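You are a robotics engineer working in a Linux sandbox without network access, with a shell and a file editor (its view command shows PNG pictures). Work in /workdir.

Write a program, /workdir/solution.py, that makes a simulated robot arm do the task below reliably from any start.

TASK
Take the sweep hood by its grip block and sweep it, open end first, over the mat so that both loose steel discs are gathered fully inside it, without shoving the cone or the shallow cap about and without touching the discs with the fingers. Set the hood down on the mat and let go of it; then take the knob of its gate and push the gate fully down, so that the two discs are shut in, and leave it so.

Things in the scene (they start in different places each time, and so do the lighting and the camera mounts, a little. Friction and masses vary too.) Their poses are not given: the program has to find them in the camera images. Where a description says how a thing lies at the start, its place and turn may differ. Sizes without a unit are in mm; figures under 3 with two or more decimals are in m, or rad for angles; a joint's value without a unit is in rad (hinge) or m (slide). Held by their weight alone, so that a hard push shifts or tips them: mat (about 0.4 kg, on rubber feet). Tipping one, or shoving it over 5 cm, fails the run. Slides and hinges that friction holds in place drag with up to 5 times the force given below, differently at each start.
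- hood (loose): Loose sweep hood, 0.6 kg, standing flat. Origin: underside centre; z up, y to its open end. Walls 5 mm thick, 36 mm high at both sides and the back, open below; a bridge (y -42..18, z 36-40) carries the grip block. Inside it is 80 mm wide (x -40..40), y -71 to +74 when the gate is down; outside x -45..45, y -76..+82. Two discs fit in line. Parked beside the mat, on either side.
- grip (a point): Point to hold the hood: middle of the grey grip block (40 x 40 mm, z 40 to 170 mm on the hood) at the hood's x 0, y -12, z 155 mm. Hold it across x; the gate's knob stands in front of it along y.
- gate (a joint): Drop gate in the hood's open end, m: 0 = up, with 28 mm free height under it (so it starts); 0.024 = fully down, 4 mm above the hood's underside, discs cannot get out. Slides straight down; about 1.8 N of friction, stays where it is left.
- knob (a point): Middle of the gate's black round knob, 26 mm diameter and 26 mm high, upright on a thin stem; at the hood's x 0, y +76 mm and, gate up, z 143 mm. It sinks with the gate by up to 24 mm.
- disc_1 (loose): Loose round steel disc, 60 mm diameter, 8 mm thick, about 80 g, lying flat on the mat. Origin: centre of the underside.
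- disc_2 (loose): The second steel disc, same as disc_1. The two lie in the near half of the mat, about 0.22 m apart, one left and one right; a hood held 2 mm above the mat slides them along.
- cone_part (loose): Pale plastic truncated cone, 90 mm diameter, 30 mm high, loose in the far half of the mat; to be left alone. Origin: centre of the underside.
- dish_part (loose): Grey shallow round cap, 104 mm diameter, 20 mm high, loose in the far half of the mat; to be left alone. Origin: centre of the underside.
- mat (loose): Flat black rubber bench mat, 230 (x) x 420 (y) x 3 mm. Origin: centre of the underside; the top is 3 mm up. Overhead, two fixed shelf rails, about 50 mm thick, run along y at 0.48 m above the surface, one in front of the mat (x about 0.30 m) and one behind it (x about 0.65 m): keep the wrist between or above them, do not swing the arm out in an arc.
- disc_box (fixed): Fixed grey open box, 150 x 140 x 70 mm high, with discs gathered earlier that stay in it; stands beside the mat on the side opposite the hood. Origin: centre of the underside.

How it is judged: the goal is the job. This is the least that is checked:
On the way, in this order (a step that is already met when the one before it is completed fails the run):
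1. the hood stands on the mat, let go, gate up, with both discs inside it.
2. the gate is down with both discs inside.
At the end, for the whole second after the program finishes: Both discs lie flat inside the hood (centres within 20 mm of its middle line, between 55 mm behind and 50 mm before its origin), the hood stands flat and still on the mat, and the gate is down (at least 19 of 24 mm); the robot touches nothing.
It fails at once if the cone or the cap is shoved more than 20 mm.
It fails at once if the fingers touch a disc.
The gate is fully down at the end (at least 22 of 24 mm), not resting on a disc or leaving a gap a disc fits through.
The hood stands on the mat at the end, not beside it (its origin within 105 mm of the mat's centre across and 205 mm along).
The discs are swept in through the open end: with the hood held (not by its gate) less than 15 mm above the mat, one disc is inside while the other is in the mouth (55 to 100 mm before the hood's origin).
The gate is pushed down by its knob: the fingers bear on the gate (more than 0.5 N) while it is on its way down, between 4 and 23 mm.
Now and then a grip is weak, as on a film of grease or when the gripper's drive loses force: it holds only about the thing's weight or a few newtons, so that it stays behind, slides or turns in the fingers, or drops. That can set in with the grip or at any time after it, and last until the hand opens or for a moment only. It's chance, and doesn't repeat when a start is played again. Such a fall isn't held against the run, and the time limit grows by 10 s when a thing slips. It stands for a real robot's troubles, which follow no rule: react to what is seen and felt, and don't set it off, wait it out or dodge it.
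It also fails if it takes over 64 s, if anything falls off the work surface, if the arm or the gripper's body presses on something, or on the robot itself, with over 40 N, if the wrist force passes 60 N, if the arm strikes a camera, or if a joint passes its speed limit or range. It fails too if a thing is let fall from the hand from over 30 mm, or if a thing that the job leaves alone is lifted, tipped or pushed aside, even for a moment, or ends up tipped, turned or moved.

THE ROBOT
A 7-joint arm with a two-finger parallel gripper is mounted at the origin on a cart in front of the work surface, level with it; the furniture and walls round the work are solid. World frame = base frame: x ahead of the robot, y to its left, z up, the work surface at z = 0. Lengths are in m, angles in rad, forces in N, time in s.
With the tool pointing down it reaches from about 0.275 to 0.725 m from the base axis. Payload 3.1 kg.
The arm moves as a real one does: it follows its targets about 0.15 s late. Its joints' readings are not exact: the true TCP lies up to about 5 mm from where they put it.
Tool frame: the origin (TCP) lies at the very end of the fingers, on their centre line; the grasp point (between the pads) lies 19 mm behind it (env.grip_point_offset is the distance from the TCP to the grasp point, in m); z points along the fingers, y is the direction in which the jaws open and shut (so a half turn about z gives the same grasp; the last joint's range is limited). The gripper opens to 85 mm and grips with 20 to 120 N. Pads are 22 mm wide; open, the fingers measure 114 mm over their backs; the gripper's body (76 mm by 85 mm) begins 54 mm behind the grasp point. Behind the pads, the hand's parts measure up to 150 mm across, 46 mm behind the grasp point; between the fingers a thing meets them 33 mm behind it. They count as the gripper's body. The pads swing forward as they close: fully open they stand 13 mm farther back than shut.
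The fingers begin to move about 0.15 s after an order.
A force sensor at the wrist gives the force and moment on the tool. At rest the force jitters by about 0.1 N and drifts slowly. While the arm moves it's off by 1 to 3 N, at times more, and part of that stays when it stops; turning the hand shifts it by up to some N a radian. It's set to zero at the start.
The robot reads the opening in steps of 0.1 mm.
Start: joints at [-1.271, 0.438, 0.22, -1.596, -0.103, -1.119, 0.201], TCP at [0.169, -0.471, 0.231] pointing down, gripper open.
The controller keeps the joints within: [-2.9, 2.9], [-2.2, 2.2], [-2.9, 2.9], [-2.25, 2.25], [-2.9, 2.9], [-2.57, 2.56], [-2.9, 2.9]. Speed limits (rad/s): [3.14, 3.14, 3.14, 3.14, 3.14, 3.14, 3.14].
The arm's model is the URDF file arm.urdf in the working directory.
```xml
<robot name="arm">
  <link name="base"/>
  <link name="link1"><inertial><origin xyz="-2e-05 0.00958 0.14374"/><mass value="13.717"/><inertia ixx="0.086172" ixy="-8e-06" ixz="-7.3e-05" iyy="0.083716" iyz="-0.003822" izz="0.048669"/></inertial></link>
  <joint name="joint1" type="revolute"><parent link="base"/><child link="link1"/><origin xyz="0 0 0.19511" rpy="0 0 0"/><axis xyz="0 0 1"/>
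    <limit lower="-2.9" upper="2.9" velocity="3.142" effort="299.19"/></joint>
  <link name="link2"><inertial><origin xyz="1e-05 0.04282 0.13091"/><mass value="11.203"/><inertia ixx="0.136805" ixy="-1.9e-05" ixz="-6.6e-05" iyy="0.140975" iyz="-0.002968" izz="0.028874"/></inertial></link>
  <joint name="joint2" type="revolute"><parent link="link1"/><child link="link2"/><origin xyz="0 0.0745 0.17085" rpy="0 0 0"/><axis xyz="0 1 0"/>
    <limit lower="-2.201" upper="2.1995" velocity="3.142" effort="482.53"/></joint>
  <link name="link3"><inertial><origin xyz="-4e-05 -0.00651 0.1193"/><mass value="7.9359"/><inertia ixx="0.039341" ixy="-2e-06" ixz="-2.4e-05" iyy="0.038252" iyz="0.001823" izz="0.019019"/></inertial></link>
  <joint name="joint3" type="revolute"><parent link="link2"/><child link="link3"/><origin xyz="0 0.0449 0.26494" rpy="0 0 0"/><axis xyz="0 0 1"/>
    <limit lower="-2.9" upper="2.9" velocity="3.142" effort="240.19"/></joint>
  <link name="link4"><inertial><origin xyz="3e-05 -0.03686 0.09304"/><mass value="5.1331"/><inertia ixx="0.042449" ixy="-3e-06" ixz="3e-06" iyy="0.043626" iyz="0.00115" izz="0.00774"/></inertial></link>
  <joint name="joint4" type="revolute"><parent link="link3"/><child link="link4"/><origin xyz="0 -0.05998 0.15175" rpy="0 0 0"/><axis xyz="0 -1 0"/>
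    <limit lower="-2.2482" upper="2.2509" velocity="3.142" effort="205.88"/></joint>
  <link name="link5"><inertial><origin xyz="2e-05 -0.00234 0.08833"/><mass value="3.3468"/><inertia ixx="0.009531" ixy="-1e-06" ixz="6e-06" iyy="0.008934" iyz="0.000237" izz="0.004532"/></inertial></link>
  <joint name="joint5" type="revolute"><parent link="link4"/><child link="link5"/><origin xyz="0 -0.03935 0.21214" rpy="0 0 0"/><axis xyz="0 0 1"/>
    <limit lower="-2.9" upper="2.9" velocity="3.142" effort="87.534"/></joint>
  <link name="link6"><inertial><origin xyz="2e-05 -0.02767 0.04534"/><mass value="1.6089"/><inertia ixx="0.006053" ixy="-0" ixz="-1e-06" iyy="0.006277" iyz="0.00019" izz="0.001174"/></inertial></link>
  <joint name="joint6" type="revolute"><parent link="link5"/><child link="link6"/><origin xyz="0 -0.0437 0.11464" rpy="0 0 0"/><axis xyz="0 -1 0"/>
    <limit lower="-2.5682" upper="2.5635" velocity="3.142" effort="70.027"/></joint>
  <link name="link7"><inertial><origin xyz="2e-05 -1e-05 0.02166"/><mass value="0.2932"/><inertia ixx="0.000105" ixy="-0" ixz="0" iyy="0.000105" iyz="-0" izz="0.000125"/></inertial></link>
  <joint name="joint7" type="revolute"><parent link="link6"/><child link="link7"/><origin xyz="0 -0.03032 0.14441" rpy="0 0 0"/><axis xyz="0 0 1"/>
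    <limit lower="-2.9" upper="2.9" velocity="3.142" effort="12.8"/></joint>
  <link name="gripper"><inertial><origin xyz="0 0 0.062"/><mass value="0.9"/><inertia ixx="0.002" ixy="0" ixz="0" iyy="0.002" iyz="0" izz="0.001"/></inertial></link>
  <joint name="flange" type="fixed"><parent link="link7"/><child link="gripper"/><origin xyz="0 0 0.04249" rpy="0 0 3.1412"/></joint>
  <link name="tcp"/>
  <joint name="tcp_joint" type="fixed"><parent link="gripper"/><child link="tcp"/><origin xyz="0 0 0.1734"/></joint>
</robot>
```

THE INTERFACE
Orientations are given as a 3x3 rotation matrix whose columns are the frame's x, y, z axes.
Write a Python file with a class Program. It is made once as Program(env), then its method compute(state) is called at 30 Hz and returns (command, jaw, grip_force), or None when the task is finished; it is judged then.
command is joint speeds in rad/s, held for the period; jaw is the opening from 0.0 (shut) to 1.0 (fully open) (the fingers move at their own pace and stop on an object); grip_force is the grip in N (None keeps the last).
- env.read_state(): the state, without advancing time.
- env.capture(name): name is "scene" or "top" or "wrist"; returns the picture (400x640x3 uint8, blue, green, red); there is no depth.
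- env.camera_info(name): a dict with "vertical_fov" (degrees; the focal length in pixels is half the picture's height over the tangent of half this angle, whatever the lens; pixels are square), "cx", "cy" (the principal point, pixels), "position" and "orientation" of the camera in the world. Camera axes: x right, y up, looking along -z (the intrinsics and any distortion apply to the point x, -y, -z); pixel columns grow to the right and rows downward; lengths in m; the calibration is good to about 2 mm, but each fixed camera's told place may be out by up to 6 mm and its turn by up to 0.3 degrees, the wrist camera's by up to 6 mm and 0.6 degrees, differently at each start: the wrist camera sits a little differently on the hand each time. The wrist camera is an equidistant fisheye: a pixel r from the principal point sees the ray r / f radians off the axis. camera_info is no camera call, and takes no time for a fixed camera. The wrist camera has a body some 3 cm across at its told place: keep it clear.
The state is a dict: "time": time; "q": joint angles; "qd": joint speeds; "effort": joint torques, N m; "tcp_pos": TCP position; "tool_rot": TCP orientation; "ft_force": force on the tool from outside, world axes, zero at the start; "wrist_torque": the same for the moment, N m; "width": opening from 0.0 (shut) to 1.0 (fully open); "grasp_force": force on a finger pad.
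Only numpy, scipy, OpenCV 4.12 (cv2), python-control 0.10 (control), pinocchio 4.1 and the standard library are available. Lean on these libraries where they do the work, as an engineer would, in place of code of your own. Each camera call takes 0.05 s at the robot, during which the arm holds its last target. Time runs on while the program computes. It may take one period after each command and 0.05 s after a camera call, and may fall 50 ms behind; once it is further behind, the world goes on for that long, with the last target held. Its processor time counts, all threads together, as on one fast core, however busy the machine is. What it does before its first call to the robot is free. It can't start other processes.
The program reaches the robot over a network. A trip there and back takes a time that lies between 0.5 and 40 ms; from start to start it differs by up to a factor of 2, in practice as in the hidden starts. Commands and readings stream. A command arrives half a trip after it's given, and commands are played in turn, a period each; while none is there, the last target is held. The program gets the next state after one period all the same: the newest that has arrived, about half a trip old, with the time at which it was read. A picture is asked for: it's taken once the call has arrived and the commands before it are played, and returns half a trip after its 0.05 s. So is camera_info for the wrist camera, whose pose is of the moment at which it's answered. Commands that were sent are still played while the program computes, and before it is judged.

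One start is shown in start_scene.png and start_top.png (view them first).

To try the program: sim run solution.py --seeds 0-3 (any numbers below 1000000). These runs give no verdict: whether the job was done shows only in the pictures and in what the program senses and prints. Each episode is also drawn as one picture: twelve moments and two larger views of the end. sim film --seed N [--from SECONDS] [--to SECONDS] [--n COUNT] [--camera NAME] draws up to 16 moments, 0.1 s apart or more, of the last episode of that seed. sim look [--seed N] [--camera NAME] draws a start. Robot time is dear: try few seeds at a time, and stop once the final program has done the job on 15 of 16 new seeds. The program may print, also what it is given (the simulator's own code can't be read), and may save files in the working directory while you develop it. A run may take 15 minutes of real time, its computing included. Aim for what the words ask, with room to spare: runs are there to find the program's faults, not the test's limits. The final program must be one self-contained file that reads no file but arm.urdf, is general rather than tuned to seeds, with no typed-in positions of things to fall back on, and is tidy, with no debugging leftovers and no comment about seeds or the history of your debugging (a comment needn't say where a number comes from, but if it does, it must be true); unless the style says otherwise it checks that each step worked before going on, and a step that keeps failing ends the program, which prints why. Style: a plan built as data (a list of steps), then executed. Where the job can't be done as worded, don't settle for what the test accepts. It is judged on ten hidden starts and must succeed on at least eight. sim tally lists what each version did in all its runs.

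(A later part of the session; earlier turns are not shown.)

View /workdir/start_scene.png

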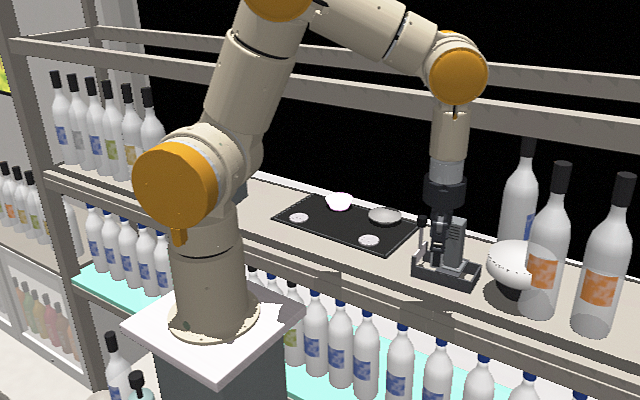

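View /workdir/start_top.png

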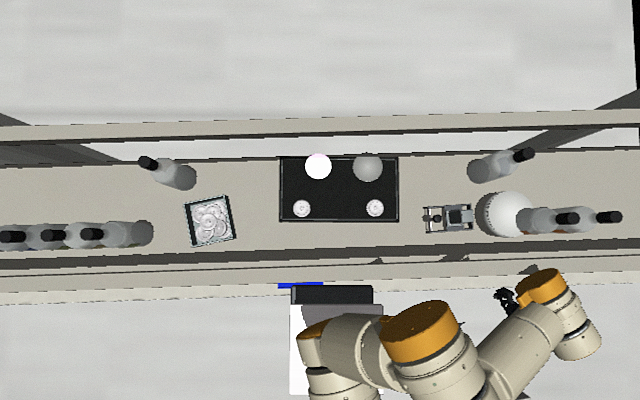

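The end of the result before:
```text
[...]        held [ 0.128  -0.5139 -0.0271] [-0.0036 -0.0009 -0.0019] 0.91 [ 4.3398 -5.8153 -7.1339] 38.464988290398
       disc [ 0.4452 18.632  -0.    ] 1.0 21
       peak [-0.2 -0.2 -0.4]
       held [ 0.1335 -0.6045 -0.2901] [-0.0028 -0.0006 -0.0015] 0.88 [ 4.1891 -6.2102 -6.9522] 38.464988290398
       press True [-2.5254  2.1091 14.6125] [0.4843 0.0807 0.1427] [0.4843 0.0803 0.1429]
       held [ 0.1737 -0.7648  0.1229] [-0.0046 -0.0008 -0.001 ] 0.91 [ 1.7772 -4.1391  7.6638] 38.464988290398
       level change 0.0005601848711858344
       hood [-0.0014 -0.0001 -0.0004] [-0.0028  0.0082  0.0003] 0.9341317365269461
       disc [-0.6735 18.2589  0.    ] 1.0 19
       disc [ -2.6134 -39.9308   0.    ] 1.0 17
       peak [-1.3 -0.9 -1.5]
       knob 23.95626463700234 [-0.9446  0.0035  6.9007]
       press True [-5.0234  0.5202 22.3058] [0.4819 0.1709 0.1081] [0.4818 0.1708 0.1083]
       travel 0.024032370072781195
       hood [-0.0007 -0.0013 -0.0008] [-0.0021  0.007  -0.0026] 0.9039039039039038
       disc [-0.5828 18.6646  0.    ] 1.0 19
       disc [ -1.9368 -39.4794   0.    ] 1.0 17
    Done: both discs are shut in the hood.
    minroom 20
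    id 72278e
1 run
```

```bash
cd /workdir && awk 'length>120{print FILENAME": "FNR}' solution.py; python3 - <<'E'
import re,collections
s=open('solution.py').read()
c=collections.Counter(re.findall(r'[A-Za-z_]\w*',s))
names=re.findall(r'def (\w+)',s)+re.findall(r'\b([A-Z][A-Z_]{2,})\b',s)+re.findall(r'self\.(\w+)',s)
print({n for n in names if c[n]<2})
E
sed -n '/^# -* the job/,/^    # -* motion/p;/# -* finding things/,/def viewpoint/p;/def lay_out_sweep/,/def locate_hood/p;/# -* handling the hood/,$p' solution.py
```

```text
{'INTER_LINEAR', 'compute', 'LOCAL_WORLD_ALIGNED'}
# ---------------------------------------------------------------- the job

JAW_SPAN, KNOB_OPENING, LOOSE_OPENING = 0.085, 0.055, 0.046
BLOCK_WIDTH, KNOB_WIDTH = 0.040, 0.026
GRIP = pose((0, -0.012, 0.138)) * TOOL_DOWN     # the tool on the grip block, in the hood's frame
PADS = np.array([0.0, -0.012, 0.155])           # the middle of the pads there
GRIP_LEANS = sorted(product((0, .15, -.15), (0, .025, -.025, .05, -.05), [0]),     # pitch and roll, the mildest first
                    key=lambda lean: abs(lean[0]) + 4 * abs(lean[1]))
# The tool on the knob, in the knob's frame. A steep lean takes it higher up, for the hand to clear the grip block.
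KNOB_GRIPS = [flat(0, 0, turn) * pose(rotvec=(lean, 0, 0)) * pose((0, 0, -depth)) * TOOL_DOWN
              for turn, lean, depth in ((0, 0, .016), (0, .1, .016), (0, .2, .016), (.7, .22, .012), (-.7, .22, .012),
                                        (.7, .33, .005), (-.7, .33, .005))]
HOOD_FORCE, KNOB_FORCE = 90.0, 70.0
HOOD_WEIGHT = 5.9
LOOK_RISE = 0.065                               # from the grip up to where the hood is looked at
NEAREST_LOOK = 0.42                             # straight ahead, the elbow can hardly fold to look from a lesser x
CARRY_GAP, ENTRY_GAP, SWEEP_GAP = 0.013, 0.008, 0.0035      # the hood's height above the mat
GATE_STOP_FORCE = 15.0                          # well above the gate's friction of up to 9 N
FRONT_DISC_Y, BACK_DISC_Y = 0.023, -0.041       # where gathered discs lie in the hood
CONE_RADIUS, CAP_RADIUS = 0.045, 0.052
HOOD_CORNERS = np.array([(x, y, 0) for x in (-HOOD_HALF_WIDTH, HOOD_HALF_WIDTH) for y in (HOOD_BACK, HOOD_FRONT)])

Step = namedtuple("Step", "name action args holding tries", defaults=((), False, 1))

PLAN = [
    Step("survey the bench", "survey", tries=3),
    Step("reach in between the rails", "reach_in"),
    Step("measure the mat and the discs", "measure", tries=2),
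    Step("take the hood", "first_grip", (("arrival", "start", "first"),), tries=3),
    Step("lift the hood", "lift", (CARRY_GAP,), True, 6),
    Step("carry it to the end of the mat", "carry", ("arrival", CARRY_GAP, 0.12), True, 6),
    Step("turn its mouth to the discs", "carry", ("start", CARRY_GAP, 0.12), True, 6),
    Step("sweep in the first disc", "sweep", ("first", ENTRY_GAP), True, 6),
    Step("level the hood on the mat", "reseat", (("second", "park"),), True, 6),
    Step("sweep in the second disc", "sweep", ("second", SWEEP_GAP), True, 6),
    Step("bring the hood wholly over the mat", "carry", ("park", SWEEP_GAP, 0.03), True, 6),
    Step("set the hood down", "touch_mat", (), True, 6),
    Step("let go", "let_go", tries=2),
    Step("check that both discs are inside", "inspect", tries=2),
    Step("push the gate down", "shut_gate", tries=4),
    Step("check the result", "inspect", tries=2),
]


def gap_to(hood, centre, radius):
    """Distance from the hood's footprint to a round thing."""
    p = hood.actInv(centre)[:2]
    return np.linalg.norm(p - np.clip(p, HOOD_CORNERS[0, :2], HOOD_CORNERS[-1, :2])) - radius


def about_pads(shift=(0, 0, 0), rotvec=(0, 0, 0)):
    return pose(PADS) * pose(shift, rotvec) * pose(-PADS)


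def slips(x=(0,), y=(0,), z=(0,), pitch=(0,), roll=(0,), yaw=(0,)):
    """Ways the hood can sit in the jaws, as 4x4 matrices: shifted on the pads and turned about them."""
    return np.array([about_pads(move[:3], move[3:]).homogeneous for move in product(x, y, z, pitch, roll, yaw)])


# The stages of the search for the hood in the hand: poses to try, and the picture's blur.
IN_HAND_SEARCH = [
    (slips(y=np.linspace(-.003, .003, 5), z=np.linspace(-.015, .006, 15), pitch=np.linspace(-.036, .036, 7)), 1.8),
    (slips(x=np.linspace(-.002, .002, 5), roll=np.linspace(-.03, .03, 9), yaw=np.linspace(-.02, .02, 3)), 1.0),
    (slips(y=np.linspace(-.0015, .0015, 7), z=np.linspace(-.0015, .0015, 7), pitch=np.linspace(-.012, .012, 7)), 0.7)]


def slip_between(before, after):
    """How far the hood's ends have moved between two poses, in tolerances of 4 mm along and 2.5 mm up."""
    ends = HOOD_CORNERS * (0, 1, 0)
    return (np.abs(apply(before.inverse() * after, ends) - ends)[:, 1:] / (0.004, 0.0025)).max()


def standing_in_hand(tool, seen):
    """The pose in the tool frame of a hood that is gripped where it stands, given how the picture shows it.

    It stands level and centred between the jaws; only a roll too large for an error of the fit is believed.
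    """
    level = tool.rotation.T @ flat(0, 0, yaw_of(tool * GRIP.inverse())).rotation
    roll = pin.log3(level.T @ seen.rotation)[1]
    rotation = level @ pin.exp3(np.array([0, roll - np.clip(roll, -0.015, 0.015), 0]))
    return pin.SE3(rotation, apply(seen, PADS) * (1, 0, 1) - rotation @ PADS)


class Program:
    """Runs PLAN. Each action is a generator that yields once per control period."""

    def __init__(self, env):
        self.env, self.arm = env, Arm()
        self.state = env.read_state()
        self.target = self.state["q"].copy()
        self.velocity = np.zeros(7)
        self.jaw, self.grip_force = 1.0, HOOD_FORCE
        self.forces = deque([self.state["ft_force"]], maxlen=5)
        self.wrist_info = env.camera_info("wrist")
        self.mount = self.tool().inverse() * pin.SE3(self.wrist_info["orientation"], self.wrist_info["position"])
        self.flipped = False        # whether the wrist works rolled over
        self.mat = self.hood = None
        self.discs, self.bystanders, self.stations = [], [], {}
        self.route = ()             # the stations that the present grip has to reach
        self.over_mat = False       # whether the hood can be levelled on the mat
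        self.mat_level = MAT_TOP    # the hood's height, by the arm's readings, when it stands on the mat
        self.in_hand = None         # the hood in the tool frame while it is held
        self.sight_bias = None      # from the hood as fitted in the hand to the hood as it is
        self.faults = 0             # how often a step has failed in the present grip
        self.gate_pushed = False
        self.gate_due = GATE_TRAVEL - 0.002     # how far the gate must still go, at the least
        self.script = self.execute(PLAN)

    def compute(self, state):
        self.state = state
        self.forces.append(state["ft_force"])
        self.velocity = np.zeros(7)
        try:
            next(self.script)
        except StopIteration:
            return None
        return self.velocity, self.jaw, self.grip_force

    def execute(self, plan):
        for step in plan:
            for attempt in range(step.tries):
                try:
                    if attempt and step.holding:
                        yield from self.secure_hood()
                    yield from getattr(self, step.action)(*step.args)
                    break
                except StepFailed as fault:
                    print(f"{self.state['time']:.1f} s, {step.name}: {fault}")
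            else:
                print(f"Giving up: could not {step.name}.")
                return
        print("Done: both discs are shut in the hood.")

    # ------------------------------------------------------------ motion and sensing
    # ------------------------------------------------------------ finding things

    def survey(self):
        info = self.env.camera_info("top")
        view = View(self.env.capture("top"), info, pin.SE3(info["orientation"], info["position"]))
        self.mat = find_mat(view)
        self.hood = find_hood(view, self.mat)
        self.discs = find_rounds(view, self.mat, "disc", DISC_RADIUS, DISC_HEIGHT, 2)
        self.discs.sort(key=lambda T: np.linalg.norm(T.translation - self.hood.translation))
        cone = find_rounds(view, self.mat, "cone", CONE_RADIUS, 0.030, 1, self.discs)
        cap = find_rounds(view, self.mat, "cap", CAP_RADIUS, 0.015, 1, self.discs + cone)
        self.bystanders = [(cone[0].translation, CONE_RADIUS), (cap[0].translation, CAP_RADIUS)]
        self.choose_wrist()
        yield

    def choose_wrist(self):
        """The forearm lies to one side of the tool; on the left, rolling the wrist over may give it more room."""
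        poses = [self.hood * GRIP] + [flat(*T.translation[:2], 0, MAT_TOP) * GRIP for T in self.discs]
        usual, rolled = self.room(poses, False), self.room(poses, True)
        self.flipped = self.hood.translation[1] > 0 and usual < 0.02 and rolled > usual

    def viewpoint(self, yaw):
    def lay_out_sweep(self):
        """The hood's stations along the line through the two discs, from the side on which it is parked."""
        first, second = (T.translation * (1, 1, 0) for T in self.discs)
        ahead = (second - first) / np.linalg.norm(second - first)
        heading = np.arctan2(-ahead[0], ahead[1])
        # The run-up to the first disc slants in from one side if the arm needs that to clear the rails.
        run_up = pose((0, -HOOD_FRONT - DISC_RADIUS - 0.028, 0))
        approaches = [flat(0, 0, slant) * run_up * GRIP for slant in (0, 0.1, -0.1, 0.2, -0.2, 0.3, -0.3)]
        approach = self.roomiest(approaches, [flat(*first[:2], heading, MAT_TOP)], 0.018)
        start = flat(*first[:2], heading) * approach * GRIP.inverse()
        reverse = np.cos(heading - yaw_of(self.hood)) < 0
        # The second disc ends up three radii from the back wall, pushed on a little by the first.
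        end = second - ahead * (HOOD_INNER_BACK + 3 * DISC_RADIUS - 0.003)
        margin = MAT_HALF[0] - HOOD_HALF_WIDTH - 0.016
        across, along, _ = self.mat.actInv(end)
        self.stations = {
            "arrival": start * flat(0, 0, np.pi * reverse),
            "start": start,
            "first": start * run_up.inverse() * pose((0, -FRONT_DISC_Y, 0)),
            "second": flat(*end[:2], heading),
            "park": self.mat * flat(np.clip(across, -margin, margin), along, 0 if ahead[1] > 0 else np.pi)}
        way = [flat(*p[:2], heading) for p in np.linspace(first, end, 8)] + list(self.stations.values())
        gap = min(gap_to(T, centre, radius) for T in way for centre, radius in self.bystanders)
        if gap < 0:
            raise StepFailed("the cone or the cap is in the way of the sweep")

    def locate_hood(self, spread, turn):
    # ------------------------------------------------------------ handling the hood

    def choose_grip(self, hood):
        """The tool on the block, in the hood's frame: leaning if the arm needs that to clear the rails."""
        frames = [hood] + [raised(self.stations[name], MAT_TOP) for name in self.route]
        # Turning the hood round would swing a pitched wrist towards a rail.
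        turning = any(np.cos(yaw_of(frame) - yaw_of(hood)) < 0 for frame in frames)
        grips = [about_pads(rotvec=lean) * GRIP for lean in GRIP_LEANS if not (turning and lean[0])]
        return self.roomiest(grips, frames, LEAST_ROOM)

    def close_on_block(self, expected, stands_on=None):
        """Grip the block and find the hood in the hand.

        If it is known to stand flat on a surface of height `stands_on`, that calibrates its pose and the mat's level.
        """
        yield from self.set_jaws(0.0, HOOD_FORCE)
        view = self.look()
        seen = self.sight_held_hood(view, expected)
        if seen is None or not self.jaws_on(BLOCK_WIDTH):
            raise StepFailed("the jaws have not closed on the grip block")
        if stands_on is not None:
            in_hand = standing_in_hand(view.tool, seen)
            self.sight_bias = seen.inverse() * in_hand
            self.mat_level = apply(view.tool * in_hand, HOOD_CORNERS)[:, 2].min() + MAT_TOP - stands_on
        self.in_hand, self.faults = seen * self.sight_bias, 0

    def take_hood(self, spread, turn, stands_on=None):
        if self.jaw < 1:
            yield from self.let_go()
        yield from self.locate_hood(spread, turn)
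        grip = self.choose_grip(self.hood)
        yield from self.descend(self.hood * grip, 0.05)
        yield from self.close_on_block(grip.inverse(), stands_on)

    def first_grip(self, route):
        self.route = route
        yield from self.take_hood(0.016, 0.15, stands_on=0.0)

    def reseat(self, route):
        """Stand the hood on the mat and loosen the jaws, so that it lies level however it hung in them."""
        yield from self.touch_mat()
        self.route, self.over_mat = route, True
        yield from self.set_jaws(LOOSE_OPENING)
        self.release()
        grip = self.choose_grip(self.hood)
        hood = pose(apply(self.arm.fk(self.target) * GRIP.inverse(), PADS), (0, 0, yaw_of(self.hood))) * pose(-PADS)
        if np.linalg.norm(pin.log3((hood * grip).actInv(self.arm.fk(self.target)).rotation)) > 0.012:
            yield from self.move(hood * grip)
            yield from self.settle()
        yield from self.close_on_block(self.tool().actInv(self.hood), stands_on=MAT_TOP)

    def held_hood(self):
        return self.arm.fk(self.target) * self.in_hand

    def move_hood(self, hood, speed, guard=None):
        yield from self.move(hood * self.in_hand.inverse(), speed, guard)

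    def lift(self, gap):
        """Bring the hood to `gap` above the mat's level where it is.

        The joints stick for some millimetres on a small move, so the target leads on until the arm follows.
        """
        def shortfall():
            return self.mat_level + gap - (self.tool() * self.in_hand).translation[2]

        dz = shortfall()
        if abs(dz) > 0.0016:
            lead = np.sign(dz)
            goal = raised(self.arm.fk(self.target), self.mat_level + gap - self.held_hood().translation[2])
            speed = np.clip(abs(dz) / 0.4, 0.012, 0.025)
            yield from self.creep(dz + 0.008 * lead, speed, lambda: lead * shortfall() < min(0.002, 0.7 * abs(dz)))
            yield from self.go_to(self.arm.ik(goal, self.target[2], self.target, np.inf))
            yield from self.check_grip()

    def carry(self, station, gap, speed):
        yield from self.lift(gap)
        hood, goal = self.held_hood(), raised(self.stations[station], self.mat_level + gap)
        turn = np.linalg.norm(pin.log3(hood.rotation.T @ goal.rotation))
        if turn > 0.01 or np.linalg.norm(goal.translation - hood.translation) > 0.001:
            # Turning the hand shifts the sideways force reading.
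            yield from self.move_hood(goal, speed, self.force_guard(4.0, 6.0 + 6.0 * turn))
            yield from self.check_grip()

    def sweep(self, station, gap):
        yield from self.lift(gap)
        hood, goal = self.held_hood(), raised(self.stations[station], self.mat_level + gap)
        aside, behind, _ = goal.actInv(hood.translation)
        if abs(aside) > 0.002 or np.linalg.norm(pin.log3(hood.rotation.T @ goal.rotation)) > 0.01:
            yield from self.move_hood(goal * pose((0, behind, 0)), 0.03)
            yield from self.settle()
        yield from self.move_hood(goal, 0.08, self.force_guard(4.0, 6.0))
        view = yield from self.check_grip()
        self.check_disc(view, raised(view.tool * self.in_hand, -gap), FRONT_DISC_Y)

    def touch_mat(self):
        contact = yield from self.press(self.held_hood().translation[2] - self.mat_level + 0.008, 2.5, 0.007)
        yield from self.check_grip()
        if contact is None:
            raise StepFailed("the hood has not met the mat")
        self.mat_level = (contact * self.in_hand).translation[2]

    def release(self):
        """Note that the hood, if it was held, now stands by itself."""
        if self.in_hand is not None:
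            hood = self.tool() * self.in_hand
            on_mat = (np.abs(self.mat.actInv(hood.translation)[:2]) < MAT_HALF).all()
            self.hood = flat(*hood.translation[:2], yaw_of(hood), self.mat_level - (0 if on_mat else MAT_TOP))
        self.in_hand = None

    def let_go(self):
        self.release()
        yield from self.set_jaws(JAW_SPAN)
        if self.state["width"] < 0.9:
            raise StepFailed("the jaws do not open")
        yield from self.rise(0.05)

    def secure_hood(self):
        """After a fault: allow for a small shift or level the hood again, else put it down and take it afresh."""
        if self.in_hand is not None:
            slip, in_hand = self.measure_slip(self.look())
            self.faults += 1
            if slip < 2.5 and self.faults <= 2:
                if slip > 1:
                    self.in_hand = in_hand
                if self.over_mat:
                    yield from self.reseat(self.route)
                return
            if self.jaws_on(BLOCK_WIDTH) and self.force()[2] < -HOOD_WEIGHT / 3:
                yield from self.press(self.held_hood().translation[2] - self.mat_level + MAT_TOP, 2.5, 0.009)
            yield from self.let_go()
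        yield from self.take_hood((0.02, 0.06), 0.3)

    # ------------------------------------------------------------ the gate

    def inspect(self):
        view = yield from self.locate_hood(0.008, 0.05)
        self.check_disc(view, self.hood, FRONT_DISC_Y)
        behind = raised(self.hood * pose((0, -0.11, 0)) * GRIP, LOOK_RISE)
        yield from self.move(pose((max(NEAREST_LOOK - behind.translation[0], 0), 0, 0)) * behind)
        yield from self.settle()
        self.check_disc(self.look(), self.hood, BACK_DISC_Y)

    def shut_gate(self):
        # Once pushed, the knob may be anywhere in its travel: the pads then reach lower, to span all of it.
        knob = self.hood * pose(KNOB - UP * (0.016 if self.gate_pushed else 0))
        grip = self.roomiest(KNOB_GRIPS, [raised(knob, -GATE_TRAVEL)], 0.02)
        self.jaw = KNOB_OPENING / JAW_SPAN
        yield from self.descend(knob * grip, 0.07, GATE_TRAVEL)
        rest, top = self.force(), self.tool().translation[2]
        yield from self.set_jaws(0.0, KNOB_FORCE)
        fault = None
        if not self.jaws_on(KNOB_WIDTH):
            fault = "the jaws have not closed on the knob"
        else:
            self.gate_pushed = True
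            stop = yield from self.press(GATE_TRAVEL + 0.006, GATE_STOP_FORCE, 0.009, rest)
            if stop is None:
                self.gate_due, fault = 0.0, "the jaws have slid down the knob"
            else:
                self.gate_due -= max(top - stop.translation[2], 0.0)
                if self.gate_due > 0:
                    fault = "the gate has jammed before its stop"
        yield from self.set_jaws(KNOB_OPENING)
        yield from self.rise(0.09)
        self.jaw = 1.0
        if fault:
            raise StepFailed(fault)
```

```bash
cd /workdir && md5sum solution.py; sim run solution.py --seeds 316,331,500,501
```

```text
5b8874f74431e21f72f5e04d998d8535  solution.py
seed 316: ran (40.52 s, 1.75 s of it while the program computed)
  peaks (forces smoothed over 0.04 s; joint_speed as a share of its limit): {'wrist_N': 24.66, 'joint_speed': 0.68}
  printed:
    Done: both discs are shut in the hood.
seed 331: ran (43.96 s, 1.71 s of it while the program computed)
  peaks (forces smoothed over 0.04 s; joint_speed as a share of its limit): {'wrist_N': 22.6, 'joint_speed': 0.7}
  printed:
    Done: both discs are shut in the hood.
seed 500: ran (39.68 s, 1.71 s of it while the program computed)
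  peaks (forces smoothed over 0.04 s; joint_speed as a share of its limit): {'wrist_N': 24.27, 'joint_speed': 0.68}
  printed:
    Done: both discs are shut in the hood.
seed 501: ran (48.85 s, 2.51 s of it while the program computed)
  peaks (forces smoothed over 0.04 s; joint_speed as a share of its limit): {'wrist_N': 25.2, 'joint_speed': 0.71}
  printed:
    23.1 s, sweep in the second disc: the hood has slipped
    Done: both discs are shut in the hood.
seed 316 drawn, picture: /workdir/pics/film_75_316.png
seed 331 drawn, picture: /workdir/pics/film_75_331.png
seed 500 drawn, picture: /workdir/pics/film_75_500.png
seed 501 drawn, picture: /workdir/pics/film_75_501.png
4 run
```

```bash
cd /workdir && sim run solution.py --seeds 502-505
```

```text
seed 502: ran (45.03 s, 1.86 s of it while the program computed)
  peaks (forces smoothed over 0.04 s; joint_speed as a share of its limit): {'wrist_N': 23.97, 'joint_speed': 0.7}
  printed:
    Done: both discs are shut in the hood.
seed 503: ran (46.64 s, 2.73 s of it while the program computed)
  peaks (forces smoothed over 0.04 s; joint_speed as a share of its limit): {'wrist_N': 35.6, 'joint_speed': 0.68}
  printed:
    23.6 s, sweep in the second disc: unexpected force of [ 0.4 -4.7  6.4] N
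    29.7 s, sweep in the second disc: unexpected force of [ 1.6 -1.  -5.9] N
    43.0 s, check that both discs are inside: a disc does not show inside the hood
    45.3 s, check that both discs are inside: a disc does not show inside the hood
    Giving up: could not check that both discs are inside.
seed 504: ran (40.73 s, 1.72 s of it while the program computed)
  peaks (forces smoothed over 0.04 s; joint_speed as a share of its limit): {'wrist_N': 27.15, 'joint_speed': 0.68}
  printed:
    Done: both discs are shut in the hood.
seed 505: ran (44.48 s, 1.68 s of it while the program computed)
  peaks (forces smoothed over 0.04 s; joint_speed as a share of its limit): {'wrist_N': 23.66, 'joint_speed': 0.7}
  printed:
    Done: both discs are shut in the hood.
seed 502 drawn, picture: /workdir/pics/film_79_502.png
seed 503 drawn, picture: /workdir/pics/film_79_503.png
seed 504 drawn, picture: /workdir/pics/film_79_504.png
seed 505 drawn, picture: /workdir/pics/film_79_505.png
4 run
```

View /workdir/pics/film_79_503.png

```bash
cd /workdir && sim film --seed 503 --from 21.5 --to 33.5 --n 16 --camera wrist; sim tally | tail -1
```

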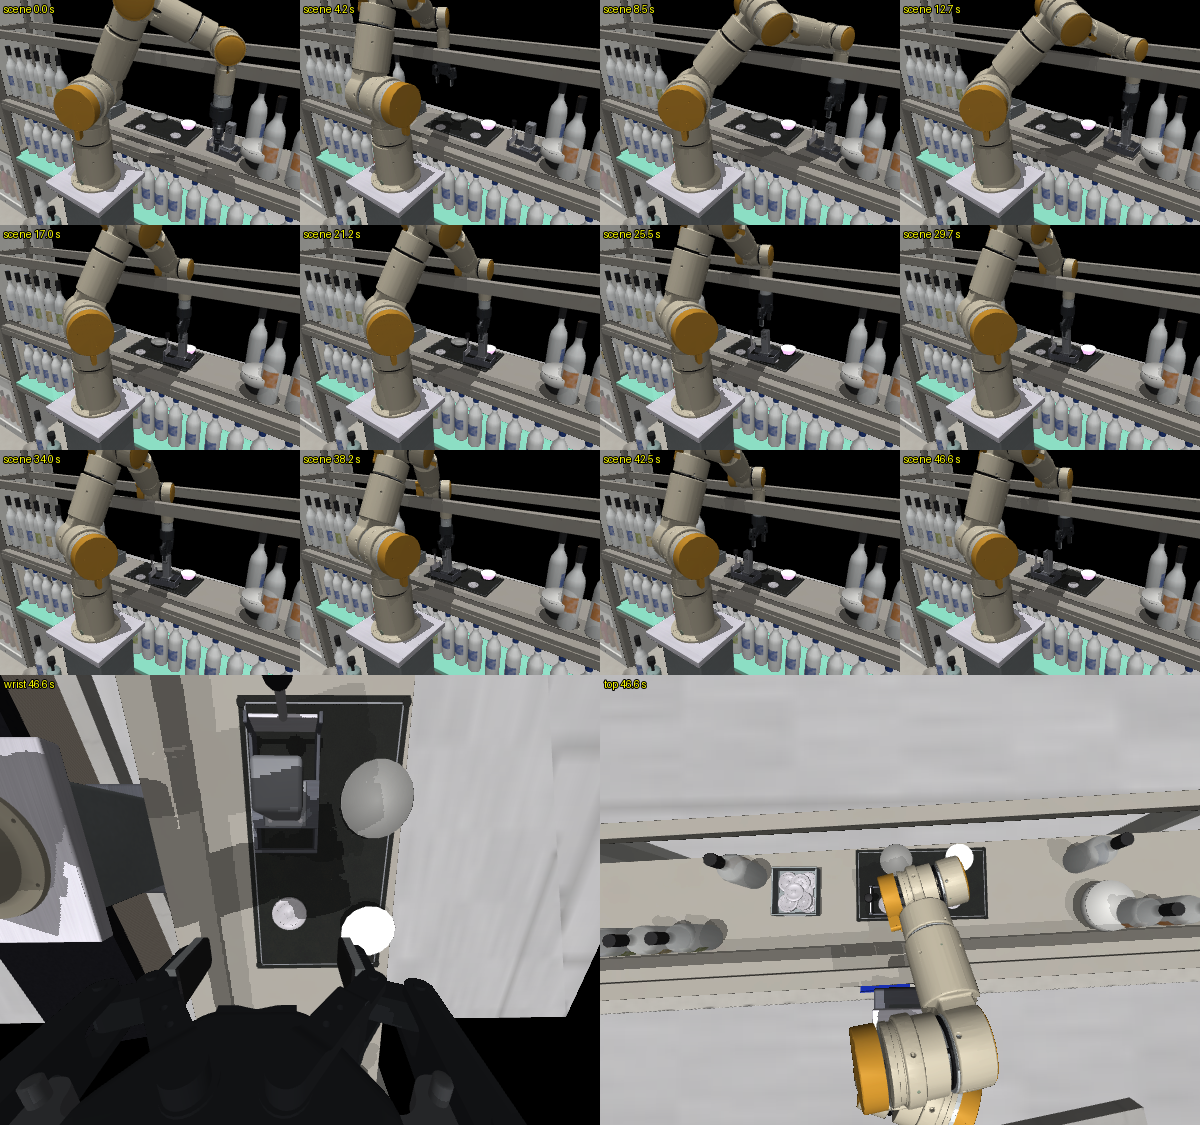

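```text
picture: /workdir/pics/part_2_503.png
version 21, solution.py as it stands: 8 runs, on seeds 316,331,500-505; peak wrist force 36 N, highest fall 0 mm, largest shift of a thing to be left alone 0 mm
```

View /workdir/pics/part_2_503.png

```bash
cd /workdir && sim run dev.py --seeds 503 > o.txt; grep -v " move " o.txt | cut -c1-210
```

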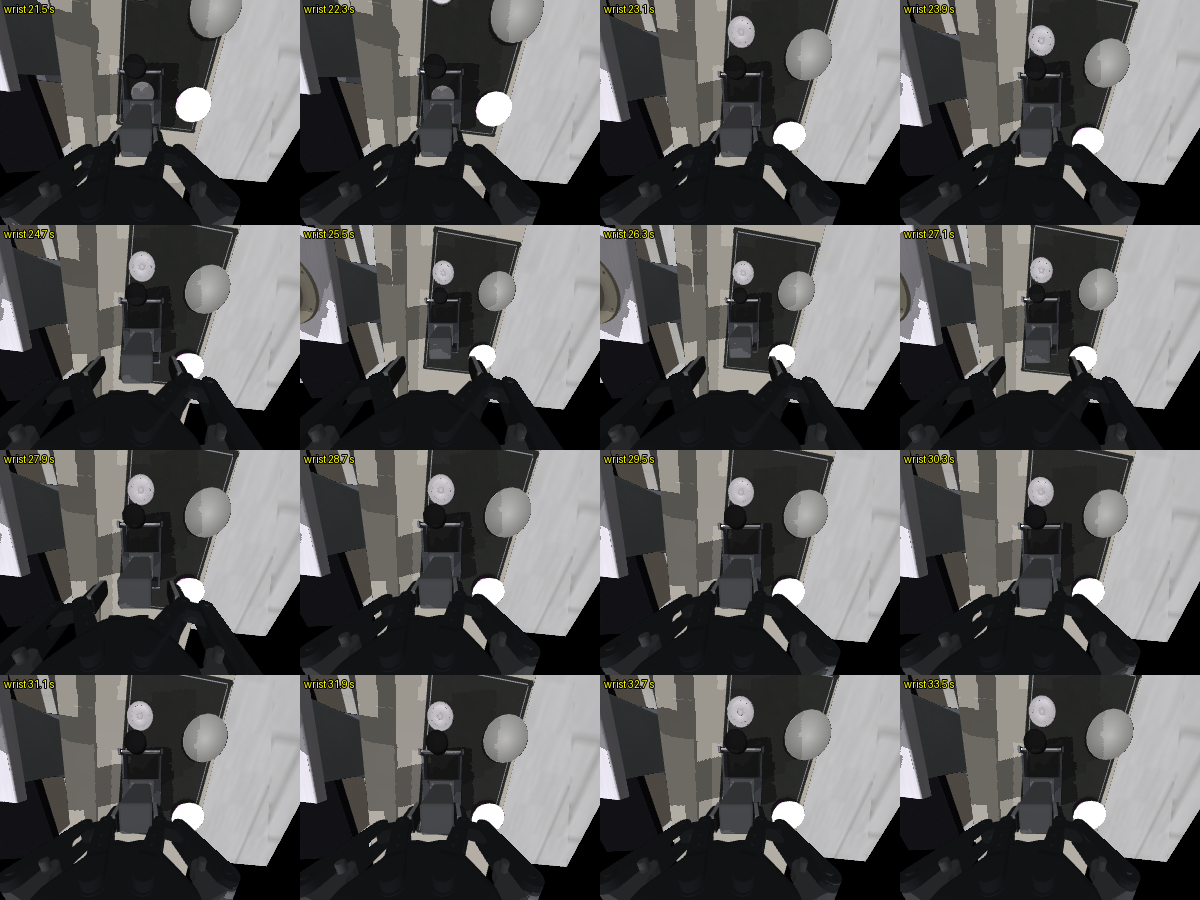

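```text
seed 503: ran (41.47 s, 1.7 s of it while the program computed)
  peaks (forces smoothed over 0.04 s; joint_speed as a share of its limit): {'wrist_N': 24.9, 'joint_speed': 0.68}
  printed:
    0.0 survey the bench
       hood [ 0.4932 -0.3974  0.    ] -0.12 mat [ 0.5405 -0.003   0.    ] 0.014772288126913334 -0.00981335702073692 False
    0.3 reach in between the rails
    3.6 measure the mat and the discs
       support [0.75 1.   0.88 0.91] [-0.0031 -0.0036  0.0017] [ 0.0043 -0.0042 -0.0008]
       rooms [0.032]
       gap 0.03363474527521377 [ 0.491  -0.1202  0.    ] [0.4632 0.0994 0.    ] -0.07732846656878005 0.09188368774999443 slant 0.0
    5.8 take the hood
       hood [0.0004 0.0027 0.0016] [-0.0007  0.0054  0.0229] 0.9099099099099099
       rooms [0.013]
       peak [ 0.8 -0.8 -0.9]
       held [-0.318   0.2104  1.3278] [ 0.0025  0.0113 -0.0009] 0.93 [ 0.5749 -1.7696  0.9915] 38.57745901639344 94.14766073226929 z -2.7 [ 0.0869 -0.3819 -0.0345  0.3383 -0.3031  0.7826 -0.5015]
       bias [ 0.1283 -0.2595 -0.028 ] [-0.0017 -0.01    0.0009] level 0.003 0.004643503770010629 [0. 0. 0.]
    10.6 lift the hood
       held [ 0.1801 -0.1824  0.0028] [-0.0021 -0.0009 -0.0001] 0.92 [ 0.7882 -2.0665 -6.525 ] 38.464988290398125 92.58190870285034 z 14.6 [-0.427  -1.5724 -0.2106  2.0792  0.7699 -2.9104 -1.1559]
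    12.0 carry it to the end of the mat
       peak [-0.9 -1.7 -1.3]
       held [ 0.0771 -0.2253 -0.4274] [-0.0004  0.0009 -0.0002] 0.92 [ 0.9536 -2.2209 -6.3587] 38.464988290398125 92.52955555915833 z 12.7 [-1.1069  0.7712 -0.238   0.3147 -0.3793  0.1727 -0.4862]
    13.7 turn its mouth to the discs
    13.7 sweep in the first disc
       held [ 0.0744 -0.2034 -0.5012] [ 0.0001  0.0011 -0.0003] 0.92 [ 1.1827 -1.9005 -6.3365] 38.464988290398125 92.53474116325378 z 7.0 [ 0.3072  0.7493 -0.3402 -2.3511 -1.1635  3.7802  1.0376]
       peak [-0.9 -1.  -0.7]
       held [ 0.0648 -0.3614 -0.2094] [-0.0021 -0.0024  0.0005] 0.92 [ 1.4519 -1.745  -6.5824] 38.464988290398125 92.57585406303406 z 7.8 [-0.6667  0.4732  0.2448  0.0599 -0.1999  0.2016 -0.4267]
       disc [ 1.2462 24.6311  0.    ] 1.0 23
    16.8 level the hood on the mat
       press True [-0.8854  1.5147 11.8007] [ 0.4957 -0.1548  0.1417] [ 0.4956 -0.1547  0.1418]
       held [-0.218   0.0683 -0.181 ] [ 0.0009  0.0004 -0.0003] 0.95 [ 0.5333 -0.2341  5.3355] 38.57745901639344 94.14459586143494 z 0.4 [ 0.0845 -0.0277 -0.058   0.0259  0.0333  0.0203 -0.0222]
       level change 0.0004728824381618592
       rooms [0.03]
       held [-0.4977  0.3009 -0.5442] [ 0.0019  0.0108 -0.0004] 0.95 [ 1.6043 -0.9033  7.2127] 38.57745901639344 91.69103622436523 z 0.3 [ 0.1201 -0.1856  0.017   0.4045 -0.2117  0.549   0.0958]
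       bias [ 0.2824 -0.2426 -0.0271] [-0.0016 -0.0102  0.0004] level 0.00511638620817248 0.004828784622022685 [-0. -0. -0.]
    20.0 sweep in the second disc
       held [ 0.1522 -0.2819 -0.0418] [-0.002  -0.0017 -0.0011] 0.92 [ 1.3898 -1.5894 -6.5385] 38.57745901639344 91.03222131729126 z 4.6 [ 0.0136 -1.9801 -0.0821  0.5317  0.5039 -0.3166 -0.7186]
       peak [-0.9 -2.   1. ]
       held [ 0.1566 -0.6286 -0.1239] [-0.0029 -0.0006  0.    ] 0.95 [ 1.1887 -3.2991 -6.3269] 38.57745901639344 91.11205458641052 z 3.5 [-0.4088 -0.0624 -0.0661 -0.3337 -0.0955  0.286  -0.4062]
       disc [ 0.6893 17.6517 -0.    ] 1.0 19
    24.9 bring the hood wholly over the mat
       peak [-2.1  2.   0.7]
       held [ 0.0423 -0.1726 -0.0528] [-0.0002  0.0008 -0.0042] 0.92 [-0.567  -1.3521 -6.3164] 38.57745901639344 91.13389134407043 z 3.4 [ 0.9163  0.0035  0.138  -0.4778  0.2081  0.4388 -0.3992]
    26.1 set the hood down
       press True [ 0.0189  2.1743 16.2766] [0.4898 0.072  0.1421] [0.4897 0.0719 0.1422]
       held [-0.2744 -0.3491  0.1059] [-0.0024  0.002  -0.0012] 0.93 [-0.5985  0.7126  9.8674] 38.57745901639344 93.23538780212402 z 0.2 [-0.0495 -0.0002 -0.0434  0.0508 -0.0187  0.0682 -0.0771]
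       level change 0.00030637263490049856
    27.8 let go
    29.1 check that both discs are inside
       hood [-0.0006  0.0001 -0.0007] [ 0.0003  0.0084 -0.0015] 0.9365558912386707
       disc [-11.076   21.1012   0.    ] 1.0 18
       disc [-10.8741 -37.6537   0.    ] 1.0 16
    31.0 push the gate down
       rooms [0.025]
       peak [ 0.9 -2.6  1.5]
       knob 23.843793911007023 [-4.3473  0.4708  7.1754]
       press True [-7.386  -0.8642 21.718 ] [0.4909 0.1603 0.1082] [0.4908 0.16   0.1084]
       travel 0.024235104923556433
    38.0 check the result
       hood [-0.0012 -0.0002 -0.0007] [ 0.0002  0.0103 -0.0037] 0.8757575757575757
       disc [-11.2572  21.094    0.    ] 1.0 18
       disc [-11.0483 -37.5858   0.    ] 1.0 16
    Done: both discs are shut in the hood.
    id 728254
seed 503 drawn, picture: /workdir/pics/film_80_503.png
1 run
```

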